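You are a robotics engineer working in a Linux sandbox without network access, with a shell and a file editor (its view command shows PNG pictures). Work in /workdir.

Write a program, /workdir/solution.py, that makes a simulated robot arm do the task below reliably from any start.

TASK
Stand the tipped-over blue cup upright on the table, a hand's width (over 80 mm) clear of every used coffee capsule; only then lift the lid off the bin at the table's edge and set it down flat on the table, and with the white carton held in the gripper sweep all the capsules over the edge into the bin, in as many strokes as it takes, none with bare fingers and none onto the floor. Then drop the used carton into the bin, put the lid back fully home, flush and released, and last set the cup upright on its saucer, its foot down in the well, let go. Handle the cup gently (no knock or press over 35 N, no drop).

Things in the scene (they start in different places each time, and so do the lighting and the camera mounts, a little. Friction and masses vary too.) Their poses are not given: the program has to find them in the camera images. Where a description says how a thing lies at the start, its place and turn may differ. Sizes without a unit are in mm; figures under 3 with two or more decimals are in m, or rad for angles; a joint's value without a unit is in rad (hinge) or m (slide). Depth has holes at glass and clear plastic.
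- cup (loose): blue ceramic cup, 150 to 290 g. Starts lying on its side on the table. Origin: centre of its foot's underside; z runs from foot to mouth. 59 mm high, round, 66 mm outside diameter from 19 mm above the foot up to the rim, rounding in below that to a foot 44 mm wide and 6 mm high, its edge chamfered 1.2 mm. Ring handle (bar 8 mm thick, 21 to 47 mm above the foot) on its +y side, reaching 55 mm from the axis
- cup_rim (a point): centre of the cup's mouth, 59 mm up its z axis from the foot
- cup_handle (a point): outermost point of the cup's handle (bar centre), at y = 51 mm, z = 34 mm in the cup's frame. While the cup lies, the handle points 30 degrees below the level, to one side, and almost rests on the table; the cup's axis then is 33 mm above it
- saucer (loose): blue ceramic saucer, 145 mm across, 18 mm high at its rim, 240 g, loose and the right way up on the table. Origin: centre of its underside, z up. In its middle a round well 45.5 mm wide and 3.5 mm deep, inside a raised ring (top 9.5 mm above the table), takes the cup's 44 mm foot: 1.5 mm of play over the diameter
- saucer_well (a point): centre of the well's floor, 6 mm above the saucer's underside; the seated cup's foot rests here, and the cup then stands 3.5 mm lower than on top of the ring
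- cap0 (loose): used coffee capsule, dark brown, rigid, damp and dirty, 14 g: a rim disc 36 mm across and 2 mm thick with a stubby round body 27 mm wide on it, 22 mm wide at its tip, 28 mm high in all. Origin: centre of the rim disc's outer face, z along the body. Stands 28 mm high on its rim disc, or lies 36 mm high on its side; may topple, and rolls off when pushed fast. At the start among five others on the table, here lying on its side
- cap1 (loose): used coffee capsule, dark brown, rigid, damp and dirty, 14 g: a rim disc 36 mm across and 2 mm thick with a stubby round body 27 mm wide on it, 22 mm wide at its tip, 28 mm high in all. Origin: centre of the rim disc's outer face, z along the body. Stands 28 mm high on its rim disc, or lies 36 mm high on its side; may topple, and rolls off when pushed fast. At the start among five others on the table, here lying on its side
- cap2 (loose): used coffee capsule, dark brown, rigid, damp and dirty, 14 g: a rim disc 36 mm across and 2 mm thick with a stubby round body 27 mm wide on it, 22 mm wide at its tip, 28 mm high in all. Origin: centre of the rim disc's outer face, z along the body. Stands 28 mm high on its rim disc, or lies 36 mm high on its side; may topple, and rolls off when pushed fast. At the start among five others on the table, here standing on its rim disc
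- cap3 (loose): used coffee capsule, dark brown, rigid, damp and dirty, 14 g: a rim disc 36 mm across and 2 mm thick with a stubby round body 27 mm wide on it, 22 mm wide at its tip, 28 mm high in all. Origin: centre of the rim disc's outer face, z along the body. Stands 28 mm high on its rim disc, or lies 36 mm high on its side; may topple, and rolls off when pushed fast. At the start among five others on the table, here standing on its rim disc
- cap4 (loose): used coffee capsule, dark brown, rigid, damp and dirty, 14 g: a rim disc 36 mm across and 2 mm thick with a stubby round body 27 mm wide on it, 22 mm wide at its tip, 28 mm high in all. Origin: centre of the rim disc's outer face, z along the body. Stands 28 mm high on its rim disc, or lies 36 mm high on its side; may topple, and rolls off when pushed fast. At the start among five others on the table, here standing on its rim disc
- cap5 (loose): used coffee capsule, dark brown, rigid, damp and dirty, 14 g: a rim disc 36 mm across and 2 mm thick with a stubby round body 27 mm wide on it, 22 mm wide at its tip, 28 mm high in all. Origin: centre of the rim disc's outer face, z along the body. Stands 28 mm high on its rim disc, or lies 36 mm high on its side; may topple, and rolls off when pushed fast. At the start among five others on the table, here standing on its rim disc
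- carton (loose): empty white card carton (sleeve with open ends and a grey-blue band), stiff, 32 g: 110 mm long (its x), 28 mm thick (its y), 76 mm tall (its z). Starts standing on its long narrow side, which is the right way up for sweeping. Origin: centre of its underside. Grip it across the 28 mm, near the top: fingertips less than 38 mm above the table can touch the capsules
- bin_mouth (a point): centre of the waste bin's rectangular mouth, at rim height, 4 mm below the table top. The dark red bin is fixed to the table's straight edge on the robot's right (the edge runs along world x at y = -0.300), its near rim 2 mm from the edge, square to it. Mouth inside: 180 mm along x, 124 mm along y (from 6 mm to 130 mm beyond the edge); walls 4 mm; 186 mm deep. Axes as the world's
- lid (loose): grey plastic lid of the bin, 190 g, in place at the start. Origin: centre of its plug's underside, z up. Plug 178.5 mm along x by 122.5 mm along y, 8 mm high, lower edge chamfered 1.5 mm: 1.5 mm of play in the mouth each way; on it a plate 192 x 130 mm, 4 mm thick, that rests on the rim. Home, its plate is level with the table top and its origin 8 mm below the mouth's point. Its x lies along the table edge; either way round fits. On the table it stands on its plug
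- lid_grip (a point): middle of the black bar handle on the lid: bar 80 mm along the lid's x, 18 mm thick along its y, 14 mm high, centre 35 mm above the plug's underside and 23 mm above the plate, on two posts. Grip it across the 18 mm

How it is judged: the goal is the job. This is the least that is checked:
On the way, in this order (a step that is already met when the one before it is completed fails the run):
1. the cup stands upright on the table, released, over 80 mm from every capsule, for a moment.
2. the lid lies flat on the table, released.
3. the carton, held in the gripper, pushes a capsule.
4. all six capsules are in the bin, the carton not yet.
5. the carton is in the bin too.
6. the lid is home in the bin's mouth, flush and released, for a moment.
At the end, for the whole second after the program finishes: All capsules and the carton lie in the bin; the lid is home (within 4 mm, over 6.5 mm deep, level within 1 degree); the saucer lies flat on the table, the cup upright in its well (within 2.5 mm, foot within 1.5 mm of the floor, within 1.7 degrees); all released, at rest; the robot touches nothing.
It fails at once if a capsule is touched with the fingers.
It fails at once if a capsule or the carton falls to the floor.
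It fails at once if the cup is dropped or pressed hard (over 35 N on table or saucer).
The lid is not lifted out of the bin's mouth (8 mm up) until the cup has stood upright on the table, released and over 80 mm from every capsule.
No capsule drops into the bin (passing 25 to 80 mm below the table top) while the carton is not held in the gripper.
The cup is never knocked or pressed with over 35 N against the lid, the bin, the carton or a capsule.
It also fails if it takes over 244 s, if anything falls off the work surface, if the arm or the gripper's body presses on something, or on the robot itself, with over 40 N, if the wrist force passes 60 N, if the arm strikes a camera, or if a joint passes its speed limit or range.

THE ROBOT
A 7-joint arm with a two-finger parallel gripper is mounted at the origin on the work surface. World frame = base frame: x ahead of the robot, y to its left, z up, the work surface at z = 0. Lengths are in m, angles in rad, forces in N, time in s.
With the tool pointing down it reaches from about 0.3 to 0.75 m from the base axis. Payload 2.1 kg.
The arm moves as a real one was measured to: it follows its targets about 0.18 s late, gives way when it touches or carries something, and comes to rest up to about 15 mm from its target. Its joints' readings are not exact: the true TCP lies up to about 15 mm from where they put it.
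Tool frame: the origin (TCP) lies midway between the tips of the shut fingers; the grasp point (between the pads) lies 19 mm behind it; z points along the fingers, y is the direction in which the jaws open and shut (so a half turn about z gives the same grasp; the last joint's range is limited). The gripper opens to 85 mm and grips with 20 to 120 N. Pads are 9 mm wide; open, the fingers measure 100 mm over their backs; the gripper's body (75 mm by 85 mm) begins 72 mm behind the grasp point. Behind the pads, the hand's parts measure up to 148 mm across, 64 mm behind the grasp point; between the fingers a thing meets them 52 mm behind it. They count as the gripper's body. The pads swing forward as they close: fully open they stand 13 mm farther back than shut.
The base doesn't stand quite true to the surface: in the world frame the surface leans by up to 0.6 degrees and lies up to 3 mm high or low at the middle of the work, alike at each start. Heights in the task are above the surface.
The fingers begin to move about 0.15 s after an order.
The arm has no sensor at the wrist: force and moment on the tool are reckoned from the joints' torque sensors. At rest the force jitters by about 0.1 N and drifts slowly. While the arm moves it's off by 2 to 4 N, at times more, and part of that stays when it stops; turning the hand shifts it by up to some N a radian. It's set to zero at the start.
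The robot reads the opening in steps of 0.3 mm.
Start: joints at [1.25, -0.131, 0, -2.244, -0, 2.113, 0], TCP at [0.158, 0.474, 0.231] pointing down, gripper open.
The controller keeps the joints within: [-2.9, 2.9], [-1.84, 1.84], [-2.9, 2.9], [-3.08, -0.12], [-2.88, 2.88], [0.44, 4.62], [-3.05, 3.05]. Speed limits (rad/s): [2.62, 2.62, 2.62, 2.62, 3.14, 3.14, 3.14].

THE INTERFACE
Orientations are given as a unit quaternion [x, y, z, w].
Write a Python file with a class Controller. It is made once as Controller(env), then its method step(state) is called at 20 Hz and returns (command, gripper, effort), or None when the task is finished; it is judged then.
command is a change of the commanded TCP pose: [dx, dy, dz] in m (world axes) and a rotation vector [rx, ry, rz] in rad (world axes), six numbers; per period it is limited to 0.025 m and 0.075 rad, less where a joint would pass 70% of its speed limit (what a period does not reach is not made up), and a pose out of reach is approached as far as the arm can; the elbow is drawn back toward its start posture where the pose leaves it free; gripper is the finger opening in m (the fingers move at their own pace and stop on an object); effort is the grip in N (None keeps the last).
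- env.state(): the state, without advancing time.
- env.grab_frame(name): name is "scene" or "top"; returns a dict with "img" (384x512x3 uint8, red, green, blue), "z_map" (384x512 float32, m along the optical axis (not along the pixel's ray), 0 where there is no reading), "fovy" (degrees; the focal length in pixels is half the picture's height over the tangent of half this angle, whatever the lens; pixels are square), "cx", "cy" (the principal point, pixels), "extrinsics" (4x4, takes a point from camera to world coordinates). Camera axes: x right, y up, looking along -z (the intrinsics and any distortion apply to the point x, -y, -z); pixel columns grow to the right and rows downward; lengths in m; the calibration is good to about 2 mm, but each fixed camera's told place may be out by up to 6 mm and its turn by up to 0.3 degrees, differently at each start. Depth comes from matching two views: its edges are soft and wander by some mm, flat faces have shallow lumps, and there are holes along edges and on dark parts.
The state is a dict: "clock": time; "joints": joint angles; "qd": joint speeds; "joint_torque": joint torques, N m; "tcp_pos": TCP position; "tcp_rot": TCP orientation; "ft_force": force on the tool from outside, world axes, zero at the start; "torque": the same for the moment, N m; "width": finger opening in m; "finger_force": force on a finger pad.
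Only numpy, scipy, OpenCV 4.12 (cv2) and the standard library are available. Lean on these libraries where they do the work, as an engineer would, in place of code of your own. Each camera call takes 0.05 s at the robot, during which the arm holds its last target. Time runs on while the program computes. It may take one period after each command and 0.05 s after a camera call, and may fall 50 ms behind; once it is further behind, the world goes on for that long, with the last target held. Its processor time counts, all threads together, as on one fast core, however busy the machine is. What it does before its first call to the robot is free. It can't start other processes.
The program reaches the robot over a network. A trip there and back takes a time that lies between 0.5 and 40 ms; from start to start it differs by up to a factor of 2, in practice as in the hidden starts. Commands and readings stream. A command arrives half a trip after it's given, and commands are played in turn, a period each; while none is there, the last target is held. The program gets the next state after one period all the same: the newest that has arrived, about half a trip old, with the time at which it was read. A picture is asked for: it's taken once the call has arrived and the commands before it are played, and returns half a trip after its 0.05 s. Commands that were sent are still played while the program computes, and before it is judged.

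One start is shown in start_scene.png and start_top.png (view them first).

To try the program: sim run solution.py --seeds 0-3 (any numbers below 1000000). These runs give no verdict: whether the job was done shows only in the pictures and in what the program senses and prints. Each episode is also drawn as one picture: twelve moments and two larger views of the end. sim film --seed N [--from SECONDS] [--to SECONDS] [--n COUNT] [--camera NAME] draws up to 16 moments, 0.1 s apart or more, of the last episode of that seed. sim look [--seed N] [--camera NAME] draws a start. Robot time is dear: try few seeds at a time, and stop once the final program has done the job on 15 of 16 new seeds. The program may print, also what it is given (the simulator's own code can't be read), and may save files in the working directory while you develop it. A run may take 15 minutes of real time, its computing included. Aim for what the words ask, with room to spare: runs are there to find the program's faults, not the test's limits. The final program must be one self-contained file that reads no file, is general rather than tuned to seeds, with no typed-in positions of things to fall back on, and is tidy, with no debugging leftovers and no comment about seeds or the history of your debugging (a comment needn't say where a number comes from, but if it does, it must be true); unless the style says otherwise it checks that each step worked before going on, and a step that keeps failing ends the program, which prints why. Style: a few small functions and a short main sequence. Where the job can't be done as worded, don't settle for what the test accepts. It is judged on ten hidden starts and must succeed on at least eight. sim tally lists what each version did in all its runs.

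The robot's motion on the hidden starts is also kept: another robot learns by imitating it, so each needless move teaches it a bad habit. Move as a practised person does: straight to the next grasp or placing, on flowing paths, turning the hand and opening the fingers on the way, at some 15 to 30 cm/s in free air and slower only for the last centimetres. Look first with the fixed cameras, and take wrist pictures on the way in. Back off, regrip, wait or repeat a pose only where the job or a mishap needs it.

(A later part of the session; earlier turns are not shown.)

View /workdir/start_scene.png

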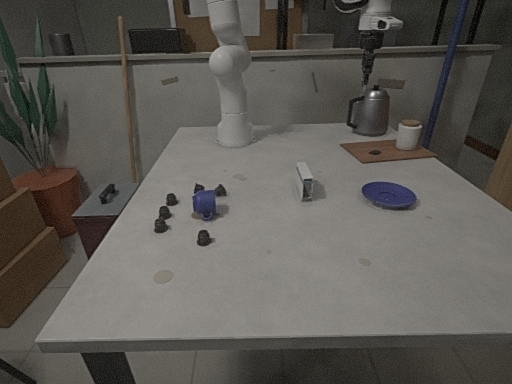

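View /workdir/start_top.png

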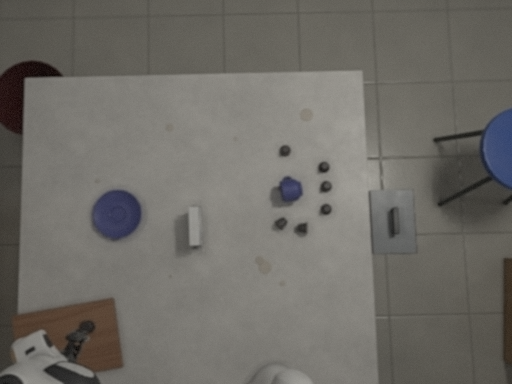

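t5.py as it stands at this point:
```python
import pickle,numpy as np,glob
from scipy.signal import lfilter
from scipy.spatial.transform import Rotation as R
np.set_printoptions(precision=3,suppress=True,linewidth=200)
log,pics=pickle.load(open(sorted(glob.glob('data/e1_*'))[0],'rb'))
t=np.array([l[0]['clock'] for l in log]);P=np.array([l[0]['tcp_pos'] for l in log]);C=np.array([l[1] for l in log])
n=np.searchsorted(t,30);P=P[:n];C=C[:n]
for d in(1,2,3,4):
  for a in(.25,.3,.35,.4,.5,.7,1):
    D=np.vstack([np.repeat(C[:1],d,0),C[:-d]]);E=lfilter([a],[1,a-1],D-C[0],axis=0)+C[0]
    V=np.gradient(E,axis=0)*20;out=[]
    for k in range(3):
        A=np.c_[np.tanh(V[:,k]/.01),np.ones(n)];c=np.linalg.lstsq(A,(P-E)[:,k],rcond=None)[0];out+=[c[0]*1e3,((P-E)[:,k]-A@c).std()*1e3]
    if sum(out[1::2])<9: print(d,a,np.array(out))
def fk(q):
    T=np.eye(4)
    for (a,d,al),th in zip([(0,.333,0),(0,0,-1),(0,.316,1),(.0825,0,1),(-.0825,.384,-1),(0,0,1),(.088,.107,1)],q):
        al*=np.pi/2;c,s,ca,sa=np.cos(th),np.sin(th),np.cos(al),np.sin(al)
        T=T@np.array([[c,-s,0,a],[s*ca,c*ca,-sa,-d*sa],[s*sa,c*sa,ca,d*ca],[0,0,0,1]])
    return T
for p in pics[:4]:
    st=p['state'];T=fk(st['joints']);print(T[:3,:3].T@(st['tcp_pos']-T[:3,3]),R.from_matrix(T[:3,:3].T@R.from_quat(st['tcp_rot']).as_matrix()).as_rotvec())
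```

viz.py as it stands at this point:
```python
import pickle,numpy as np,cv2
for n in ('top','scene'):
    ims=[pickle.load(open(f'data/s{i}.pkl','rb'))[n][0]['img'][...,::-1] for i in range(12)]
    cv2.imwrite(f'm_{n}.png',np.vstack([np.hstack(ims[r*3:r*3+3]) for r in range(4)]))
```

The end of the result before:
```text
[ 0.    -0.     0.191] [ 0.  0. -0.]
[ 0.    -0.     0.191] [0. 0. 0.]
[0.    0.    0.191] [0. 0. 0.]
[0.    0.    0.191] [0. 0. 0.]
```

```bash
cd /workdir; sed -i 's/<9:/<13:/' t5.py; python3 t5.py | head -30
```

```text
2 0.25 [-4.064  5.027 -1.224  3.562 -1.203  2.781]
2 0.3 [-6.621  5.29  -5.325  3.571 -2.269  2.88 ]
2 0.35 [-8.489  5.67  -8.363  4.282 -3.057  3.008]
3 0.3 [-2.775  5.047  0.906  3.589 -0.629  2.654]
3 0.35 [-4.61   5.077 -2.041  3.029 -1.399  2.698]
3 0.4 [-6.008  5.217 -4.309  3.075 -1.991  2.765]
3 0.5 [-7.988  5.566 -7.549  3.766 -2.836  2.909]
4 0.35 [-0.724  5.281  4.281  4.532  0.26   2.596]
4 0.4 [-2.099  5.137  2.074  3.703 -0.319  2.588]
4 0.5 [-4.056  5.1   -1.095  2.932 -1.149  2.63 ]
4 0.7 [-6.321  5.294 -4.802  2.996 -2.12   2.753]
4 1 [-8.029  5.592 -7.615  3.681 -2.856  2.894]
[ 0.    -0.     0.191] [ 0.  0. -0.]
[ 0.    -0.     0.191] [0. 0. 0.]
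[0.    0.    0.191] [0. 0. 0.]
[0.    0.    0.191] [0. 0. 0.]
```

```bash
cd /workdir; cat > solution.py <<'E'
"""Stand the cup up, sweep the capsules into the bin, close the bin, put the cup on its saucer.

Positions are in the levelled top camera's frame, with the table top at z = 0.
The job is a generator that yields once per control period.
"""
from collections import deque
from types import SimpleNamespace

import cv2
import numpy as np
from scipy.ndimage import convolve1d
from scipy.spatial import cKDTree
from scipy.spatial.transform import Rotation as Rot, Slerp

DT = 0.05
UP = np.array([0.0, 0.0, 1.0])
EDGE_Y = -0.300                     # the table edge that carries the bin
MOUTH_FROM_EDGE, MOUTH_HALF = 0.068, 0.090
FAST, NEAR, SWEEP, CREEP = 0.28, 0.10, 0.075, 0.02  # m/s
TURN = 0.9                          # rad/s
OPEN, AJAR = 0.085, 0.056           # finger openings
CARRY = 0.10                        # lift that clears everything on the table
PRESS = 4.0                         # N, when setting a thing down
CUP_GRIP = 0.038                    # the pads hold the cup this far above its foot
CARTON_GRIP, CARTON_GAP = 0.054, 0.005  # fingertips above its underside; underside above the table


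class Failure(Exception):
    """A step cannot be done."""


# ---------------------------------------------------------------- shapes (convex parts, given in mm)

def lathe(*profile):
    """Points of a round part, from (radius, z) pairs."""
    a = np.linspace(0, 2 * np.pi, 32, endpoint=False)
    return np.vstack([np.c_[r * np.cos(a), r * np.sin(a), z + 0 * a] for r, z in profile]) / 1000


def slab(half_x, *outline):
    """Points of a flat part, from its (y, z) outline."""
    return np.array([(x, y, z) for x in (-half_x, half_x) for y, z in outline]) / 1000


SAUCER = [lathe((72.5, 18), (72.5, 15), (40, 0))]
CUP = [lathe((21, 0), (22, 6)), lathe((22, 6), (28, 11), (33, 19), (33, 59)),
       slab(4, (30, 19), (46, 19), (55, 28), (55, 40), (46, 49), (30, 49))]
BAR = [slab(40, (-9, -7), (9, -7), (9, 7), (-9, 7))]
FINGER = [slab(10, (59, -126), (70, -126), (70, -77), (59, -77)),
          slab(11, (11, -112), (21, -122), (54, -80), (46, -72)),
          slab(7, (30, -121), (30, -132), (66, -132), (66, -121)),
          slab(6, (44, -78), (56, -78), (53, -41), (44, -41)),
          slab(4.5, (42.5, -13), (48, -13), (50, -50), (42.5, -50))]
OPEN_HAND = [lathe((35, -143), (35, -185)), slab(9, (-35, -145), (35, -145), (34, -94), (-34, -94)),
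             *FINGER, *(part * [1, -1, 1] for part in FINGER)]


def place(parts, pos, rot=Rot.identity()):
    return [rot.apply(part) + pos for part in parts]


def lying(yaw, side):
    """Turn of a lying cup whose mouth faces `yaw`, its handle to the right (+1) or left (-1)."""
    return Rot.from_euler("zyz", [-np.pi / 2 - side * np.pi / 3, np.pi / 2, yaw])


def hand(yaw, lean=0.0, roll=0.0):
    """Tool turn: pointing down, leaning towards the direction `yaw`, jaws across that direction."""
    return Rot.from_euler("yxz", [lean, np.pi + roll, yaw])


def flat(z):
    """Complex numbers x + iy as points on the table."""
    return np.stack([np.real(z), np.imag(z), 0 * np.real(z)], -1)


# ---------------------------------------------------------------- seeing

class Camera:
    """A fixed camera, levelled on the table, and its latest picture."""

    def __init__(self, env, name):
        self.env, self.name = env, name
        frame = self.look(3)
        self.pose = np.array(frame["extrinsics"], float)
        self.centre = np.array([frame["cx"], frame["cy"]])
        self.focal = len(self.depth) / 2 / np.tan(np.radians(frame["fovy"]) / 2)
        self.level()
        self.white = np.median(self.img[abs(self.cloud()[..., 2]) < 0.003], 0)
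        self.first_grey = self.grey()

    def look(self, count=1):
        frames = [self.env.grab_frame(self.name) for _ in range(count)]
        depths = np.array([f["z_map"] for f in frames])
        self.img = np.mean([f["img"] for f in frames], 0, dtype=np.float32)
        self.depth = depths.sum(0) / np.maximum((depths > 0).sum(0), 1).astype(np.float32)
        return frames[0]

    def level(self):
        p = self.cloud()[::3, ::3].reshape(-1, 3)
        p = p[(abs(p[:, 2]) < 0.03) & (p[:, 1] > EDGE_Y + 0.02) & (p[:, 0] > 0.2) & (np.hypot(*p.T[:2]) < 0.9)]
        for _ in range(4):
            mid, normal = p.mean(0), np.linalg.eigh(np.cov(p.T))[1][:, 0]
            off = (p - mid) @ normal
            p = p[abs(off) < 2.2 * off.std()]
        turn = Rot.align_vectors([UP], [normal * np.sign(normal[2])])[0].as_matrix()
        self.pose[:3] = turn @ self.pose[:3]
        self.pose[:3, 3] += mid * [1, 1, 0] - turn @ mid

    def project(self, p):
        q = (p - self.pose[:3, 3]) @ self.pose[:3, :3]
        return self.centre + self.focal * q[..., :2] / q[..., 2:] * [-1, 1]

    def ray(self, uv):
        return ((uv - self.centre) / self.focal * [1, -1]) @ self.pose[:3, :2].T - self.pose[:3, 2]

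    def at_height(self, uv, z):
        d = self.ray(uv)
        return self.pose[:3, 3] + d * (z - self.pose[2, 3]) / d[..., 2:]

    def cloud(self):
        """A point per pixel; pixels without a reading land on the camera itself."""
        v, u = np.indices(self.depth.shape)
        return self.pose[:3, 3] + self.ray(np.dstack([u, v])) * self.depth[..., None]

    def grey(self):
        """Brightness, the table's being 1."""
        return self.img @ (1 / (3 * self.white))

    def blue(self):
        """+1 on blue ceramic, -1 elsewhere."""
        r, g, b = cv2.split(self.img / self.white)
        return np.clip(((b - (r + g) / 2) / (b + 0.05) - 0.2) / 0.1, -1, 1)

    def edges(self):
        """Positive just inside the outline of a dark thing, negative just outside."""
        return cv2.Laplacian(cv2.GaussianBlur(np.sqrt(self.grey()), (0, 0), 0.8), -1)


def match(cam, cue, parts, reach):
    """Pixel shift that lays the parts' silhouette over the most of `cue`, and the sum it covers."""
    outlines = [cam.project(part) for part in parts]
    low = np.floor(np.vstack(outlines).min(0)).astype(int) - 2
    w, h = np.ceil(np.vstack(outlines).max(0)).astype(int) + 3 - low
    fine = np.zeros((4 * h, 4 * w), np.uint8)
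    for uv in outlines:
        cv2.fillConvexPoly(fine, cv2.convexHull(np.rint((uv - low) * 64 + 24).astype(np.int32)), 255, shift=4)
    shape = cv2.resize(fine, (w, h), interpolation=cv2.INTER_AREA) / np.float32(255)
    window = cv2.getRectSubPix(cue, (w + 2 * reach, h + 2 * reach), (low[0] + (w - 1) / 2, low[1] + (h - 1) / 2))
    score = cv2.matchTemplate(window, shape, cv2.TM_CCORR)
    i, j = np.add(cv2.minMaxLoc(score[1:-1, 1:-1])[3], 1)
    a, b, c = np.array([score[j, i - 1:i + 2], score[j - 1:j + 2, i]]).T
    between = np.clip((a - c) / (2 * np.minimum(a - 2 * b + c, -1e-6)), -1, 1)
    return np.array([i, j]) - reach + between, float(score[j, i])


def slide(cam, cue, parts, pos, rot=Rot.identity(), reaches=(4, 2, 2)):
    """Slide a shape level over the table until it fits the picture; returns its place and score."""
    for reach in reaches:
        shift, score = match(cam, cue, place(parts, pos, rot), reach)
        pos = cam.at_height(cam.project(pos) + shift, pos[2])
    return pos, score


def blobs(cam, points, mask, least):
    """Point sets of the mask's patches, largest first."""
    count, labels, stats, _ = cv2.connectedComponentsWithStats(mask.astype(np.uint8))
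    found = [points[(labels == k) & (cam.depth > 0)] for k in range(1, count) if stats[k, 4] >= least]
    return sorted(found, key=len, reverse=True)


def in_reach(points):
    return (points[..., 0] > 0.25) & (np.hypot(points[..., 0], points[..., 1]) < 0.85)


def find_china(top, points):
    """The saucer's place, and roughly the middle of the cup."""
    found = blobs(top, points, (top.blue() > 0) & in_reach(points) & (points[..., 1] > EDGE_Y), 150)
    if len(found) < 2:
        raise Failure("the cup and the saucer are not both in view")
    saucer, cup = (np.median(p, 0) * [1, 1, 0] for p in found[:2])
    return slide(top, top.edges(), SAUCER, saucer)[0], cup + 0.033 * UP


def find_lying_cup(top, scene, guess):
    """Grip point, mouth direction and handle side. Also brings the two cameras to agree on the cup."""
    cams, parts = (top, scene), place(CUP, -0.03 * UP)

    def best(cues, starts, turns, reaches):
        fits = {t: [slide(c, q, parts, p, lying(*t), reaches) for c, q, p in zip(cams, cues, starts)] for t in turns}
        turn = max(fits, key=lambda t: fits[t][0][1] + fits[t][1][1])
        return turn, [fit[0] for fit in fits[turn]]

    turns = [(yaw, side) for yaw in np.radians(range(-180, 180, 20)) for side in (1, -1)]
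    (yaw, side), seen = best([c.blue() for c in cams], [guess, guess], turns, (7,))
    turns = [(yaw + step, side) for step in np.radians(range(-18, 19, 2))]
    (yaw, side), seen = best([c.edges() for c in cams], seen, turns, (2, 2))
    scene.pose[:3, 3] += seen[0] - seen[1]
    return seen[0] + lying(yaw, side).apply((CUP_GRIP - 0.03) * UP), yaw, side


def find_lid_bar(top, points):
    """Middle of the bar of the lid in its home."""
    out = EDGE_Y - points[..., 1]
    bar = points[(abs(out - MOUTH_FROM_EDGE) < 0.03) & (abs(points[..., 2] - 0.028) < 0.015)]
    if len(bar) < 20:
        raise Failure("the lid's handle is not in view")
    return slide(top, top.edges(), BAR, np.r_[np.median(bar, 0)[:2], 0.023])[0]


def find_carton(top, points):
    """Middle of the standing carton's underside and the direction of its length."""
    tall = (abs(points[..., 2] - 0.07) < 0.025) & in_reach(points) & (top.grey() > 0.6) & (top.blue() < 0)
    for p in blobs(top, points, tall, 120):
        spread, axes = np.linalg.eigh(np.cov(p[:, :2].T))
        if 0.024 < np.sqrt(spread[1]) < 0.042:
            return p.mean(0) * [1, 1, 0], np.arctan(axes[1, 1] / axes[0, 1])
    raise Failure("the carton is not in view")


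def find_capsules(cam, edge, lid=None):
    """Capsules on the table as complex numbers: peaks of dark points at capsule height."""
    p = cam.cloud()
    keep = (abs(p[..., 2] - 0.026) < 0.016) & (cam.grey() < 0.5) & (cam.blue() < 0)
    keep &= in_reach(p) & (p[..., 1] > edge - 0.015)
    if lid is not None:
        keep &= (abs(p[..., :2] - lid[:2]) > [0.085, 0.055]).any(-1)
    p, found = p[keep], []
    while len(p):
        tree = cKDTree(p[:, :2])
        mid = p[tree.query_ball_point(p[:, :2], 0.013, return_length=True).argmax()]
        for _ in range(3):
            near = tree.query_ball_point(mid[:2], 0.017)
            mid = p[near].mean(0)
        if len(near) < 12:
            break
        view = mid - cam.pose[:3, 3]
        found.append(complex(*(mid + 0.006 * view / np.linalg.norm(view))[:2]))
        p = np.delete(p, tree.query_ball_point(mid[:2], 0.024), 0)
    return np.array(found)


def find_hand(cams, pos, rot):
    """True TCP, triangulated from the open hand's black silhouette in both cameras."""
    cues = [np.clip((0.62 - c.grey() / np.maximum(c.first_grey, 0.1)) / 0.2, -1, 1) * (c.first_grey > 0.55)
            for c in cams]
    for reach in (11, 2, 2):
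        fits = [match(c, cue, place(OPEN_HAND, pos, rot), reach) for c, cue in zip(cams, cues)]
        rays = [c.ray(c.project(pos) + shift) for c, (shift, _) in zip(cams, fits)]
        across = [np.eye(3) - np.outer(d, d) / (d @ d) for d in rays]
        pos = np.linalg.solve(sum(across), sum(a @ c.pose[:3, 3] for a, c in zip(across, cams)))
    if min(score for _, score in fits) < 150:
        raise Failure("the cameras do not see the hand")
    return pos


def survey(env):
    """Find everything, and choose where the cup and the lid will wait."""
    top, scene = Camera(env, "top"), Camera(env, "scene")
    w, points = SimpleNamespace(top=top, scene=scene), top.cloud()
    w.saucer, cup = find_china(top, points)
    w.cup, w.cup_yaw, w.cup_side = find_lying_cup(top, scene, cup)
    w.bar = find_lid_bar(top, points)
    w.gate = complex(w.bar[0], w.bar[1] + MOUTH_FROM_EDGE)  # middle of the table edge along the bin
    w.carton, w.carton_yaw = find_carton(top, points)
    w.capsules = find_capsules(top, w.gate.imag)
    if not len(w.capsules):
        raise Failure("no capsule is in view")
    uneven = abs(cv2.medianBlur(points[..., 2].astype(np.float32), 5)) > 0.010
    clutter = top.at_height(np.argwhere(uneven[::2, ::2])[:, ::-1] * 2, 0.0)
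    clutter = clutter[np.linalg.norm(clutter, axis=1) < 1.0]
    w.cup_spot, w.heading = choose_cup_spot(w, cKDTree(clutter))
    w.lid_spot = choose_lid_spot(w, cKDTree(clutter))
    return w


# ---------------------------------------------------------------- planning

def choose_cup_spot(w, clutter):
    """The nearest free place beside the saucer, and the way the hand leans there."""
    spots = complex(*w.saucer[:2]) + np.outer([0.14, 0.17], np.exp(1j * np.radians(range(0, 360, 10)))).ravel()
    heading = np.angle(spots) + np.copysign(0.87, np.sin(w.cup_yaw))
    from_carton = np.minimum(*(abs(s - complex(*w.carton[:2])) for s in (spots, spots - 0.07 * np.exp(1j * heading))))
    free = ((clutter.query(flat(spots))[0] > 0.06) & (from_carton > 0.15) & (abs(abs(spots) - 0.6) < 0.14)
            & (abs(spots[:, None] - w.capsules).min(1) > 0.17))
    if not free.any():
        raise Failure("there is no free place for the cup")
    k = np.where(free, abs(spots - complex(*w.cup[:2])) + 3 * abs(spots - complex(*w.saucer[:2])), np.inf).argmin()
    return flat(spots[k]), heading[k]


def choose_lid_spot(w, clutter):
    """The free place nearest the bin that leaves room to sweep and to grip the cup and the carton."""
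    spots = (np.arange(0.2, 0.75, 0.02)[:, None] + 1j * np.arange(EDGE_Y, 0.5, 0.02)).ravel()
    spots = spots[abs(abs(spots) - 0.52) < 0.19]
    plate = flat(spots[:, None] + (np.linspace(-0.096, 0.096, 7)[:, None] + 1j * np.linspace(-0.065, 0.065, 5)).ravel())
    lanes = np.linspace(w.capsules, w.gate, 12).ravel()
    busy = cKDTree(np.vstack([flat(lanes), w.cup_spot]))
    free = (clutter.query(plate)[0].min(1) > 0.03) & (busy.query(plate)[0].min(1) > 0.10)
    if not free.any():
        raise Failure("there is no free place for the lid")
    return flat(spots[np.where(free, abs(spots - w.gate), np.inf).argmin()])


def stroke_options(capsules, gate, steps=60):
    """Curves from behind each capsule to past the edge: the carton's middle and heading along each."""
    t = np.linspace(0, 1, steps)[:, None]
    c, aside, bend, lane = (a.ravel() for a in np.meshgrid(
        capsules, [-0.03, -0.015, 0, 0.015, 0.03], [0.02, 0.06, 0.10, 0.16, 0.24], [-0.02, 0, 0.02]))
    end, knee = gate + lane - 0.05j, gate + lane + 1j * bend
    ahead = (knee - c) / abs(knee - c)
    start = c + ahead * (1j * aside - 0.022)
    heading = (1 - t) * (knee - start) + t * (end - knee)
    heading /= abs(heading)
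    curve = (1 - t) ** 2 * start + 2 * t * (1 - t) * knee + t ** 2 * end
    usable = (heading.imag < 0.5).all(0) & (abs(np.angle(heading[1:] / heading[:-1])).max(0) < 0.08)
    return (curve - 0.029 * heading)[:, usable], heading[:, usable]


def from_carton(points, middle, heading):
    """Points in the carton's own axes, and their offsets from its outline (110 x 28 mm)."""
    local = (points - middle[..., None]) / heading[..., None]
    return local, local - np.clip(local.real, -0.014, 0.014) - 1j * np.clip(local.imag, -0.055, 0.055)


def plan_stroke(capsules, gate, keep_off):
    """Play the options with the capsules as sliding discs; pick the one that bins the most safely."""
    middle, heading = stroke_options(capsules, gate)
    room = abs(from_carton(capsules, middle[0], heading[0])[1]).min(1)
    usable = (room > 0.028) & (abs(from_carton(keep_off, middle[::6], heading[::6])[1]).min((0, 2)) > 0.02)
    if not usable.any():
        raise Failure("the carton cannot get behind any capsule")
    middle, heading = middle[:, usable], heading[:, usable]

    def peril(c):  # how near each capsule is to the unguarded edge
        return np.maximum(0.06 - np.hypot((c - gate).imag, np.maximum(MOUTH_HALF - abs((c - gate).real), 0)), 0)

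    c = np.tile(capsules, (middle.shape[1], 1))
    on_table, risk, astray = np.ones(c.shape, bool), peril(c), np.zeros(c.shape)
    for m, h in zip(middle, heading):
        local, off = from_carton(c, m, h)
        push = np.maximum(0.016 - abs(off), 0) * on_table
        c += push * h[:, None] * np.exp(1j * np.angle(off))
        astray += push * np.maximum(abs(local.imag) - 0.025, 0)
        gap = c[:, :, None] - c[:, None, :]
        overlap = np.maximum(0.036 / (abs(gap) + 1e-9) - 1, 0) * on_table[:, :, None] * on_table[:, None, :]
        c += 0.5 * (overlap * gap).sum(2)
        risk = np.maximum(risk, peril(c))
        on_table &= c.imag > gate.imag
    cost = (on_table + 70 * (risk - peril(capsules)) + 200 * astray).sum(1)
    cost += abs(np.diff(middle, axis=0)).sum(0) + 0.15 * abs(np.angle(heading[0] * 1j))
    cost += 60 * np.maximum(0.036 - room[usable], 0) + 1.0 * (abs(c - gate) * on_table).sum(1)
    return middle[:, cost.argmin()], heading[:, cost.argmin()]


# ---------------------------------------------------------------- moving

def difference(a, b):
    """Pose a less pose b, as six numbers."""
    return np.r_[a[0] - b[0], (a[1] * b[1].inv()).as_rotvec()]


def shifted(pose, step):
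    return pose[0] + step[:3], Rot.from_rotvec(step[3:]) * pose[1]


class Arm:
    """Leads the soft, late arm along a goal, trimming away friction and sag."""

    def __init__(self, state):
        self.state, self.offset = state, np.zeros(3)  # offset: true TCP less reported TCP
        self.sent, self.trim = self.pose, np.zeros(6)
        self.opening, self.effort = OPEN, 30.0
        self.rest()

    @property
    def pose(self):
        return self.state["tcp_pos"] + self.offset, Rot.from_quat(self.state["tcp_rot"])

    def rest(self):
        """Make the present pose the goal, which lets go of any strain."""
        self.goal = self.expected = self.pose
        self.recent = deque([self.goal] * 3, maxlen=3)
        self.trimmed = np.ones(6)

    def command(self):
        self.expected = shifted(self.expected, 0.4 * difference(self.recent[0], self.expected))
        self.recent.append(self.goal)
        error = difference(self.expected, self.pose) * self.trimmed
        limit = np.repeat([0.025, 0.06], 3)
        self.trim = np.clip(self.trim + 3.0 * DT * error, -limit, limit)
        pos, rot = shifted(self.goal, self.trim + 0.6 * error)
        step = difference((pos - self.offset, rot), self.sent)
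        step /= max(1, np.linalg.norm(step[:3]) / 0.024, np.linalg.norm(step[3:]) / 0.072)
        self.sent = shifted(self.sent, step)
        return step, self.opening, self.effort

    def move(self, *legs):
        """Pass smoothly through legs of (position, turn, speed), rounding the corners."""
        poses, times = [self.goal] + [leg[:2] for leg in legs], [0.0]
        for a, b, leg in zip(poses, poses[1:], legs):
            way, turn = np.linalg.norm(difference(b, a).reshape(2, 3), axis=1)
            times.append(times[-1] + max(way / leg[2], turn / TURN, 1e-3))
        t = np.clip(np.arange(-5 * DT, times[-1] + 6 * DT, DT), 0, times[-1])
        pos = np.transpose([np.interp(t, times, axis) for axis in np.transpose([p for p, _ in poses])])
        quat = Slerp(times, Rot.concatenate([r for _, r in poses]))(t).as_quat()
        quat[1:] *= np.cumprod(np.sign((quat[1:] * quat[:-1]).sum(1)))[:, None]
        for row in convolve1d(np.c_[pos, quat], np.hanning(13) / 6, axis=0, mode="nearest"):
            self.goal = row[:3], Rot.from_quat(row[3:])
            yield

    def settle(self, within):
        for _ in range(30):
            yield
            if np.linalg.norm(self.goal[0] - self.pose[0]) < within and abs(self.state["qd"]).max() < 0.04:
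                return

    def grip(self, width, effort):
        """Close on a thing, giving way to it; tells whether it has the expected width."""
        self.opening, self.effort, self.trimmed = 0.0, effort, np.zeros(6)
        widths = deque([np.inf] * 4, maxlen=4)
        for count in range(40):
            yield
            widths.append(self.state["width"])
            if count > 6 and np.ptp(widths) < 0.0005:
                break
        self.rest()
        return self.holds(width)

    def holds(self, width):
        return abs(self.state["width"] - width) < 0.005

    def release(self, opening):
        """Stop pressing and open; returns the pose in which the thing was left."""
        self.rest()
        self.opening, self.trim[2], held = opening, 0.0, self.state["width"]
        for _ in range(20):
            if self.state["width"] < held + 0.001:
                left = self.pose
            elif self.state["width"] > min(held + 0.015, opening - 0.002):
                break
            yield
        return left

    def touch(self, lowest):
        """Creep down until the load rests on something; returns the force reading of free air."""
        forces = []
        while self.pose[0][2] > lowest:
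            self.goal = self.goal[0] - CREEP * DT * UP, self.goal[1]
            yield
            forces.append(self.state["ft_force"][2])
            free, lag = np.median(forces[-20:]), self.pose[0][2] - self.expected[0][2]
            self.trimmed[2] = len(forces) < 8
            if lag > 0.012 or (len(forces) > 8 and lag > 0.002 and min(forces[-2:]) - free > 0.6 * PRESS):
                return free
        raise Failure("nothing is there to set the load on")

    def seat(self, height, slack):
        """Set the load into its recess, feeling round in a spiral if it stops above `height`."""
        free = yield from self.touch(height - 0.012)
        centre, angle = self.goal[0], 0.0
        while self.pose[0][2] > height + slack:
            radius = 0.0015 + 0.0003 * angle
            if radius > 0.009:
                return False
            angle += min(0.0007 / radius, 0.25)
            sink = np.clip(0.0003 * (free + PRESS - self.state["ft_force"][2]), -0.001, 0.001)
            self.goal = np.r_[centre[:2], self.goal[0][2] - sink] + flat(radius * np.exp(1j * angle)), self.goal[1]
            yield
        return True

    def back(self, distance):
        """A leg that draws the fingers straight back."""
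        pos, rot = self.goal
        return pos - rot.apply(distance * UP), rot, 0.18

    def over(self, pos, rot, height, last=NEAR):
        """Legs that rise to `height`, cross over and come down to a pose."""
        here, turn = self.goal
        lift = min(here[2] + 0.025, height)
        return [(np.r_[here[:2], lift], turn, NEAR), (np.r_[here[:2], max(height, here[2])], turn, FAST),
                (np.r_[pos[:2], height], rot, FAST), (np.r_[pos[:2], min(pos[2] + 0.025, height)], rot, 0.18),
                (pos, rot, last)]


# ---------------------------------------------------------------- the job

def insist(what, step, *args):
    """Try a step up to three times."""
    for _ in range(3):
        if (yield from step(*args)):
            return
        print("did not manage to", what)
    raise Failure("could not " + what)


def pick(arm, pos, rot, opening, width, effort, legs):
    """Follow the legs to a grasp and close; on a miss, open and back off."""
    arm.opening = opening
    yield from arm.move(*legs)
    yield from arm.settle(0.002)
    if (yield from arm.grip(width, effort)):
        return True
    yield from arm.release(opening)
    yield from arm.move(arm.back(0.05))
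    return False


def pick_lying_cup(arm, w):
    """Come in at 45 degrees over the mouth, so that a quarter turn stands the cup up."""
    w.flip = Rot.from_euler("z", np.pi * (np.cos(w.cup_yaw - 0.3) < -0.6))
    rot = hand(w.cup_yaw, -np.pi / 4, -0.17 * w.cup_side) * w.flip  # rolled a little off the handle
    along = rot.apply(UP)
    pos = w.cup + 0.021 * along
    yield from arm.move((pos - 0.13 * along + 0.02 * UP, rot, FAST), (pos - 0.075 * along, rot, 0.18))
    yield from arm.settle(0.006)
    w.top.look()
    arm.state = w.top.env.state()
    w.scene.look()
    arm.offset = arm.offset + find_hand((w.top, w.scene), *arm.pose) - arm.pose[0]
    arm.rest()
    return (yield from pick(arm, pos, rot, OPEN, 0.066, 30, [(pos - 0.045 * along, rot, NEAR), (pos, rot, 0.07)]))


def stand_cup(arm, w):
    pos, rot = arm.pose
    upright = hand(w.heading, np.pi / 4) * w.flip
    w.cup_turn = upright * rot.inv() * lying(w.cup_yaw, w.cup_side)
    down = w.cup_spot + CUP_GRIP * UP + (upright * rot.inv()).apply(pos - w.cup)
    yield from arm.move(*arm.over(down + 0.02 * UP, upright, down[2] + CARRY))
    yield from arm.touch(down[2] - 0.02)
    if not arm.holds(0.066):
        raise Failure("the cup slipped out of the fingers")
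    w.cup_grasp = yield from arm.release(OPEN)


def see_standing_cup(w):
    """Measure the waiting cup and the saucer while the arm is out of the way."""
    w.top.look(2)
    edges = w.top.edges()
    turn = Rot.from_euler("z", w.cup_turn.as_euler("ZYX")[0])
    w.cup, score = slide(w.top, edges, CUP, slide(w.top, w.top.blue(), CUP, w.cup_spot, turn, (8,))[0], turn, (2, 2, 2))
    w.saucer = slide(w.top, edges, SAUCER, w.saucer, reaches=(2, 2))[0]
    if np.linalg.norm(w.cup - w.cup_spot) > 0.02 or abs(w.capsules - complex(*w.cup[:2])).min() < 0.14:
        raise Failure("the cup does not stand where it was put")


def pick_from_above(arm, pos, rot, width, effort, height):
    """Draw back from the last thing and grip the next."""
    away = arm.back(0.05)
    legs = [away, (np.r_[away[0][:2] + (pos - away[0])[:2] * 0.1, max(height, away[0][2])], away[1], FAST),
            (np.r_[pos[:2], height], rot, FAST), (pos + 0.025 * UP, rot, 0.18), (pos, rot, 0.07)]
    moving = pick(arm, pos, rot, AJAR, width, effort, legs)
    return (yield from moving)


def lid_off(arm, w):
    w.lid_home = arm.pose
    down = w.lid_spot + (w.lid_home[0][2] + 0.012) * UP
    yield from arm.move(*arm.over(down + 0.018 * UP, w.lid_home[1], down[2] + CARRY))
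    yield from arm.touch(down[2] - 0.015)
    if not arm.holds(0.018) or abs(arm.pose[0][2] - down[2]) > 0.010:
        raise Failure("the lid did not come to lie flat on the table")
    w.lid_grasp = yield from arm.release(AJAR)


def sweep(arm, w):
    """Stroke after stroke, looking from above the bin, until the table is clear."""
    height = arm.pose[0][2] + CARTON_GAP
    corners = np.array([x + 1j * y for x in (-0.096, 0, 0.096) for y in (-0.065, 0, 0.065)])
    keep_off = np.r_[complex(*w.lid_spot[:2]) + corners, complex(*w.cup[:2]) + 0.5 * corners]
    capsules = w.capsules
    for _ in range(12):
        middle, heading = plan_stroke(capsules, w.gate, keep_off)
        stroke = [(flat(m) + height * UP, hand(np.angle(1j * h)), SWEEP) for m, h in zip(middle, heading)]
        yield from arm.move(*arm.over(*stroke[0][:2], height + 0.06, 0.06), *stroke[1:])
        yield from arm.settle(0.01)
        if not arm.holds(0.028):
            raise Failure("the carton slipped out of the fingers")
        w.scene.look()
        capsules = find_capsules(w.scene, w.gate.imag, w.lid_spot)
        if not len(capsules):
            return
    raise Failure("capsules are still on the table after twelve strokes")


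def drop_carton(arm, w):
    above = np.r_[w.lid_home[0][:2], arm.goal[0][2] + 0.005]
    yield from arm.move((above, hand(0), 0.15), (above - 0.045 * UP, hand(0), 0.15))
    yield from arm.release(AJAR)


def check_bin(w):
    w.top.look()


def lid_on(arm, w):
    moved = (arm.pose[0] - w.lid_grasp[0]) * [1, 0, 1]  # across the bar the jaws centre the lid
    home, rot = w.lid_home[0] + moved, w.lid_home[1]
    yield from arm.move(*arm.over(home + 0.028 * UP, rot, home[2] + CARRY))
    return (yield from arm.seat(home[2], 0.0012))


def pick_standing_cup(arm, w):
    pos, rot = w.cup_grasp
    along, away = rot.apply(UP), arm.back(0.05)
    legs = [away, (away[0] + 0.05 * UP, away[1], FAST), (pos - 0.11 * along + 0.02 * UP, rot, FAST),
            (pos - 0.05 * along, rot, 0.15), (pos, rot, 0.07)]
    return (yield from pick(arm, pos, rot, OPEN, 0.066, 30, legs))


def cup_on_saucer(arm, w):
    pos, rot = w.cup_grasp
    jaws, moved = rot.apply([0, 1, 0]), arm.pose[0] - pos
    seated = pos + moved - jaws * (jaws @ moved) + w.saucer - w.cup + 0.006 * UP
    yield from arm.move(*arm.over(seated + 0.024 * UP, rot, seated[2] + 0.04))
    return (yield from arm.seat(seated[2], 0.0015))


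def job(env, arm):
    w = arm.w = survey(env)
    yield from insist("grip the lying cup", pick_lying_cup, arm, w)
    yield from stand_cup(arm, w)
    yield from insist("grip the lid", pick_from_above, arm, w.bar - 0.012 * UP, hand(0), 0.018, 50, 0.12)
    see_standing_cup(w)
    yield from lid_off(arm, w)
    yield from insist("grip the carton", pick_from_above, arm, w.carton + CARTON_GRIP * UP, hand(w.carton_yaw),
                      0.028, 40, 0.11)
    yield from sweep(arm, w)
    yield from drop_carton(arm, w)
    yield from insist("grip the lid again", pick_from_above, arm, *w.lid_grasp, 0.018, 50, 0.08)
    yield from insist("seat the lid", lid_on, arm, w)
    yield from arm.release(AJAR)
    see_standing_cup(w)
    yield from insist("grip the standing cup", pick_standing_cup, arm, w)
    yield from insist("seat the cup", cup_on_saucer, arm, w)
    yield from arm.release(OPEN)
    yield from arm.move(arm.back(0.09))
    yield from arm.settle(0.01)


class Controller:
    def __init__(self, env):
        self.arm = Arm(env.state())
        self.job = job(env, self.arm)

    def step(self, state):
        self.arm.state = state
        try:
            next(self.job)
        except StopIteration:
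            return None
        except Failure as why:
            print("Stopped:", why)
            return None
        return self.arm.command()
E
cat > t6.py <<'E'
from solution import *
import pickle,time,sys
np.set_printoptions(precision=3,suppress=True,linewidth=200)
class Env:
    def __init__(s,d): s.d=d;s.i=0
    def grab_frame(s,n): s.i+=1; return s.d[n][s.i%3]
ims=[]
for i in range(12):
    t=time.process_time();w=survey(Env(pickle.load(open(f'data/s{i}.pkl','rb'))));t1=time.process_time()
    cs=find_capsules(w.scene,w.gate.imag);cs=cs[abs(cs-complex(*w.cup[:2]))>.05]
    d=np.array([(c-w.capsules)[abs(c-w.capsules).argmin()] for c in cs])*1e3
    t2=time.process_time();m,h=plan_stroke(w.capsules,w.gate,np.array([5+0j]));t3=time.process_time()
    print(i,round(t1-t,2),round(t3-t2,2),'yaw',round(np.degrees(w.cup_yaw)),w.cup_side,w.bar,len(w.capsules),len(cs),np.round(d))
    im=cv2.resize(w.top.img[...,::-1].astype(np.uint8),None,fx=2,fy=2)
    def poly(P,col,cl=True): cv2.polylines(im,[np.rint((w.top.project(P)*2+.5)).astype(np.int32)],cl,col,1,cv2.LINE_AA)
    circ=np.exp(1j*np.linspace(0,6.28,20))
    for c in w.capsules: poly(flat(c+.018*circ)+.02*UP,(0,255,255))
    poly(flat(.033*circ)+w.cup_spot,(255,0,0));poly(flat(np.array([0,-.1*np.exp(1j*w.heading)]))+w.cup_spot,(255,0,0))
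    rect=np.array([1+1j,1-1j,-1-1j,-1+1j]);R=lambda a,b:rect.real*a+1j*rect.imag*b
    poly(flat(R(.096,.065))+w.lid_spot,(0,0,255));poly(flat(R(.096,.065))+w.bar*[1,1,0],(0,0,255));poly(flat(R(.04,.009))+w.bar,(0,0,255))
    poly(flat(R(.055,.014)*np.exp(1j*w.carton_yaw))+w.carton+.076*UP,(0,0,255))
    for k in(0,20,40,59): poly(flat(m[k]+h[k]*R(.014,.055)),(0,160,0))
    ims.append(im[230:700,220:860])
cv2.imwrite('v.png',np.vstack([np.hstack(ims[r*3:r*3+3]) for r in range(4)]))
E
OMP_NUM_THREADS=1 OPENBLAS_NUM_THREADS=1 python3 t6.py
```

View /workdir/v.png

```text
0 0.92 0.06 yaw 100 1 [ 0.52  -0.356  0.023] 6 7 [ -2.  +0.j  -3.  -0.j  -3.  -2.j  -3.  +3.j  17.+156.j  -3.  -1.j -15.  -1.j]
1 0.87 0.05 yaw 66 -1 [ 0.504 -0.367  0.023] 6 7 [-1.  -1.j -4.  +2.j -1.  -1.j -1.  +3.j -2.  -3.j -5.  -0.j -8.+175.j]
2 0.87 0.06 yaw 92 1 [ 0.532 -0.372  0.023] 7 8 [  2.  -2.j  -2.  +1.j  -0.  +1.j  -2.  +0.j  12.+246.j   2.  -1.j  -0.  -3.j -32.  -9.j]
3 0.88 0.07 yaw 60 1 [ 0.551 -0.366  0.023] 7 7 [ -0.  +2.j  -6.  -2.j  -3.  +1.j  -4.  +5.j  -3.  +3.j -24.+141.j  -6.  +1.j]
4 0.86 0.07 yaw -70 1 [ 0.483 -0.368  0.023] 6 8 [-15.  +4.j -12.  +1.j -15.  +3.j   4.+184.j -13.  -2.j -13.  +2.j  53. -25.j -13.  -0.j]
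5 0.92 0.11 yaw 84 1 [ 0.49  -0.369  0.023] 8 7 [-0. -2.j  2. -2.j  1. +2.j  1. -2.j  0. +0.j -1. -3.j 66.+73.j]
6 0.83 0.1 yaw 88 -1 [ 0.548 -0.369  0.023] 7 6 [ 4.-1.j  3.-1.j -0.-3.j  2.-2.j  2.-1.j  5.-2.j]
7 0.75 0.1 yaw 82 1 [ 0.516 -0.37   0.023] 8 6 [-2.-2.j  0.-0.j -2.+2.j -4.-1.j -2.+2.j -0.-0.j]
Traceback (most recent call last):
  File "/workdir/t6.py", line 9, in <module>
    t=time.process_time();w=survey(Env(pickle.load(open(f'data/s{i}.pkl','rb'))));t1=time.process_time()
                            ~~~~~~^^^^^^^^^^^^^^^^^^^^^^^^^^^^^^^^^^^^^^^^^^^^^^^
  File "/workdir/solution.py", line 273, in survey
    w.lid_spot = choose_lid_spot(w, cKDTree(clutter))
                 ~~~~~~~~~~~~~~~^^^^^^^^^^^^^^^^^^^^^
  File "/workdir/solution.py", line 301, in choose_lid_spot
    raise Failure("there is no free place for the lid")
solution.Failure: there is no free place for the lid
```

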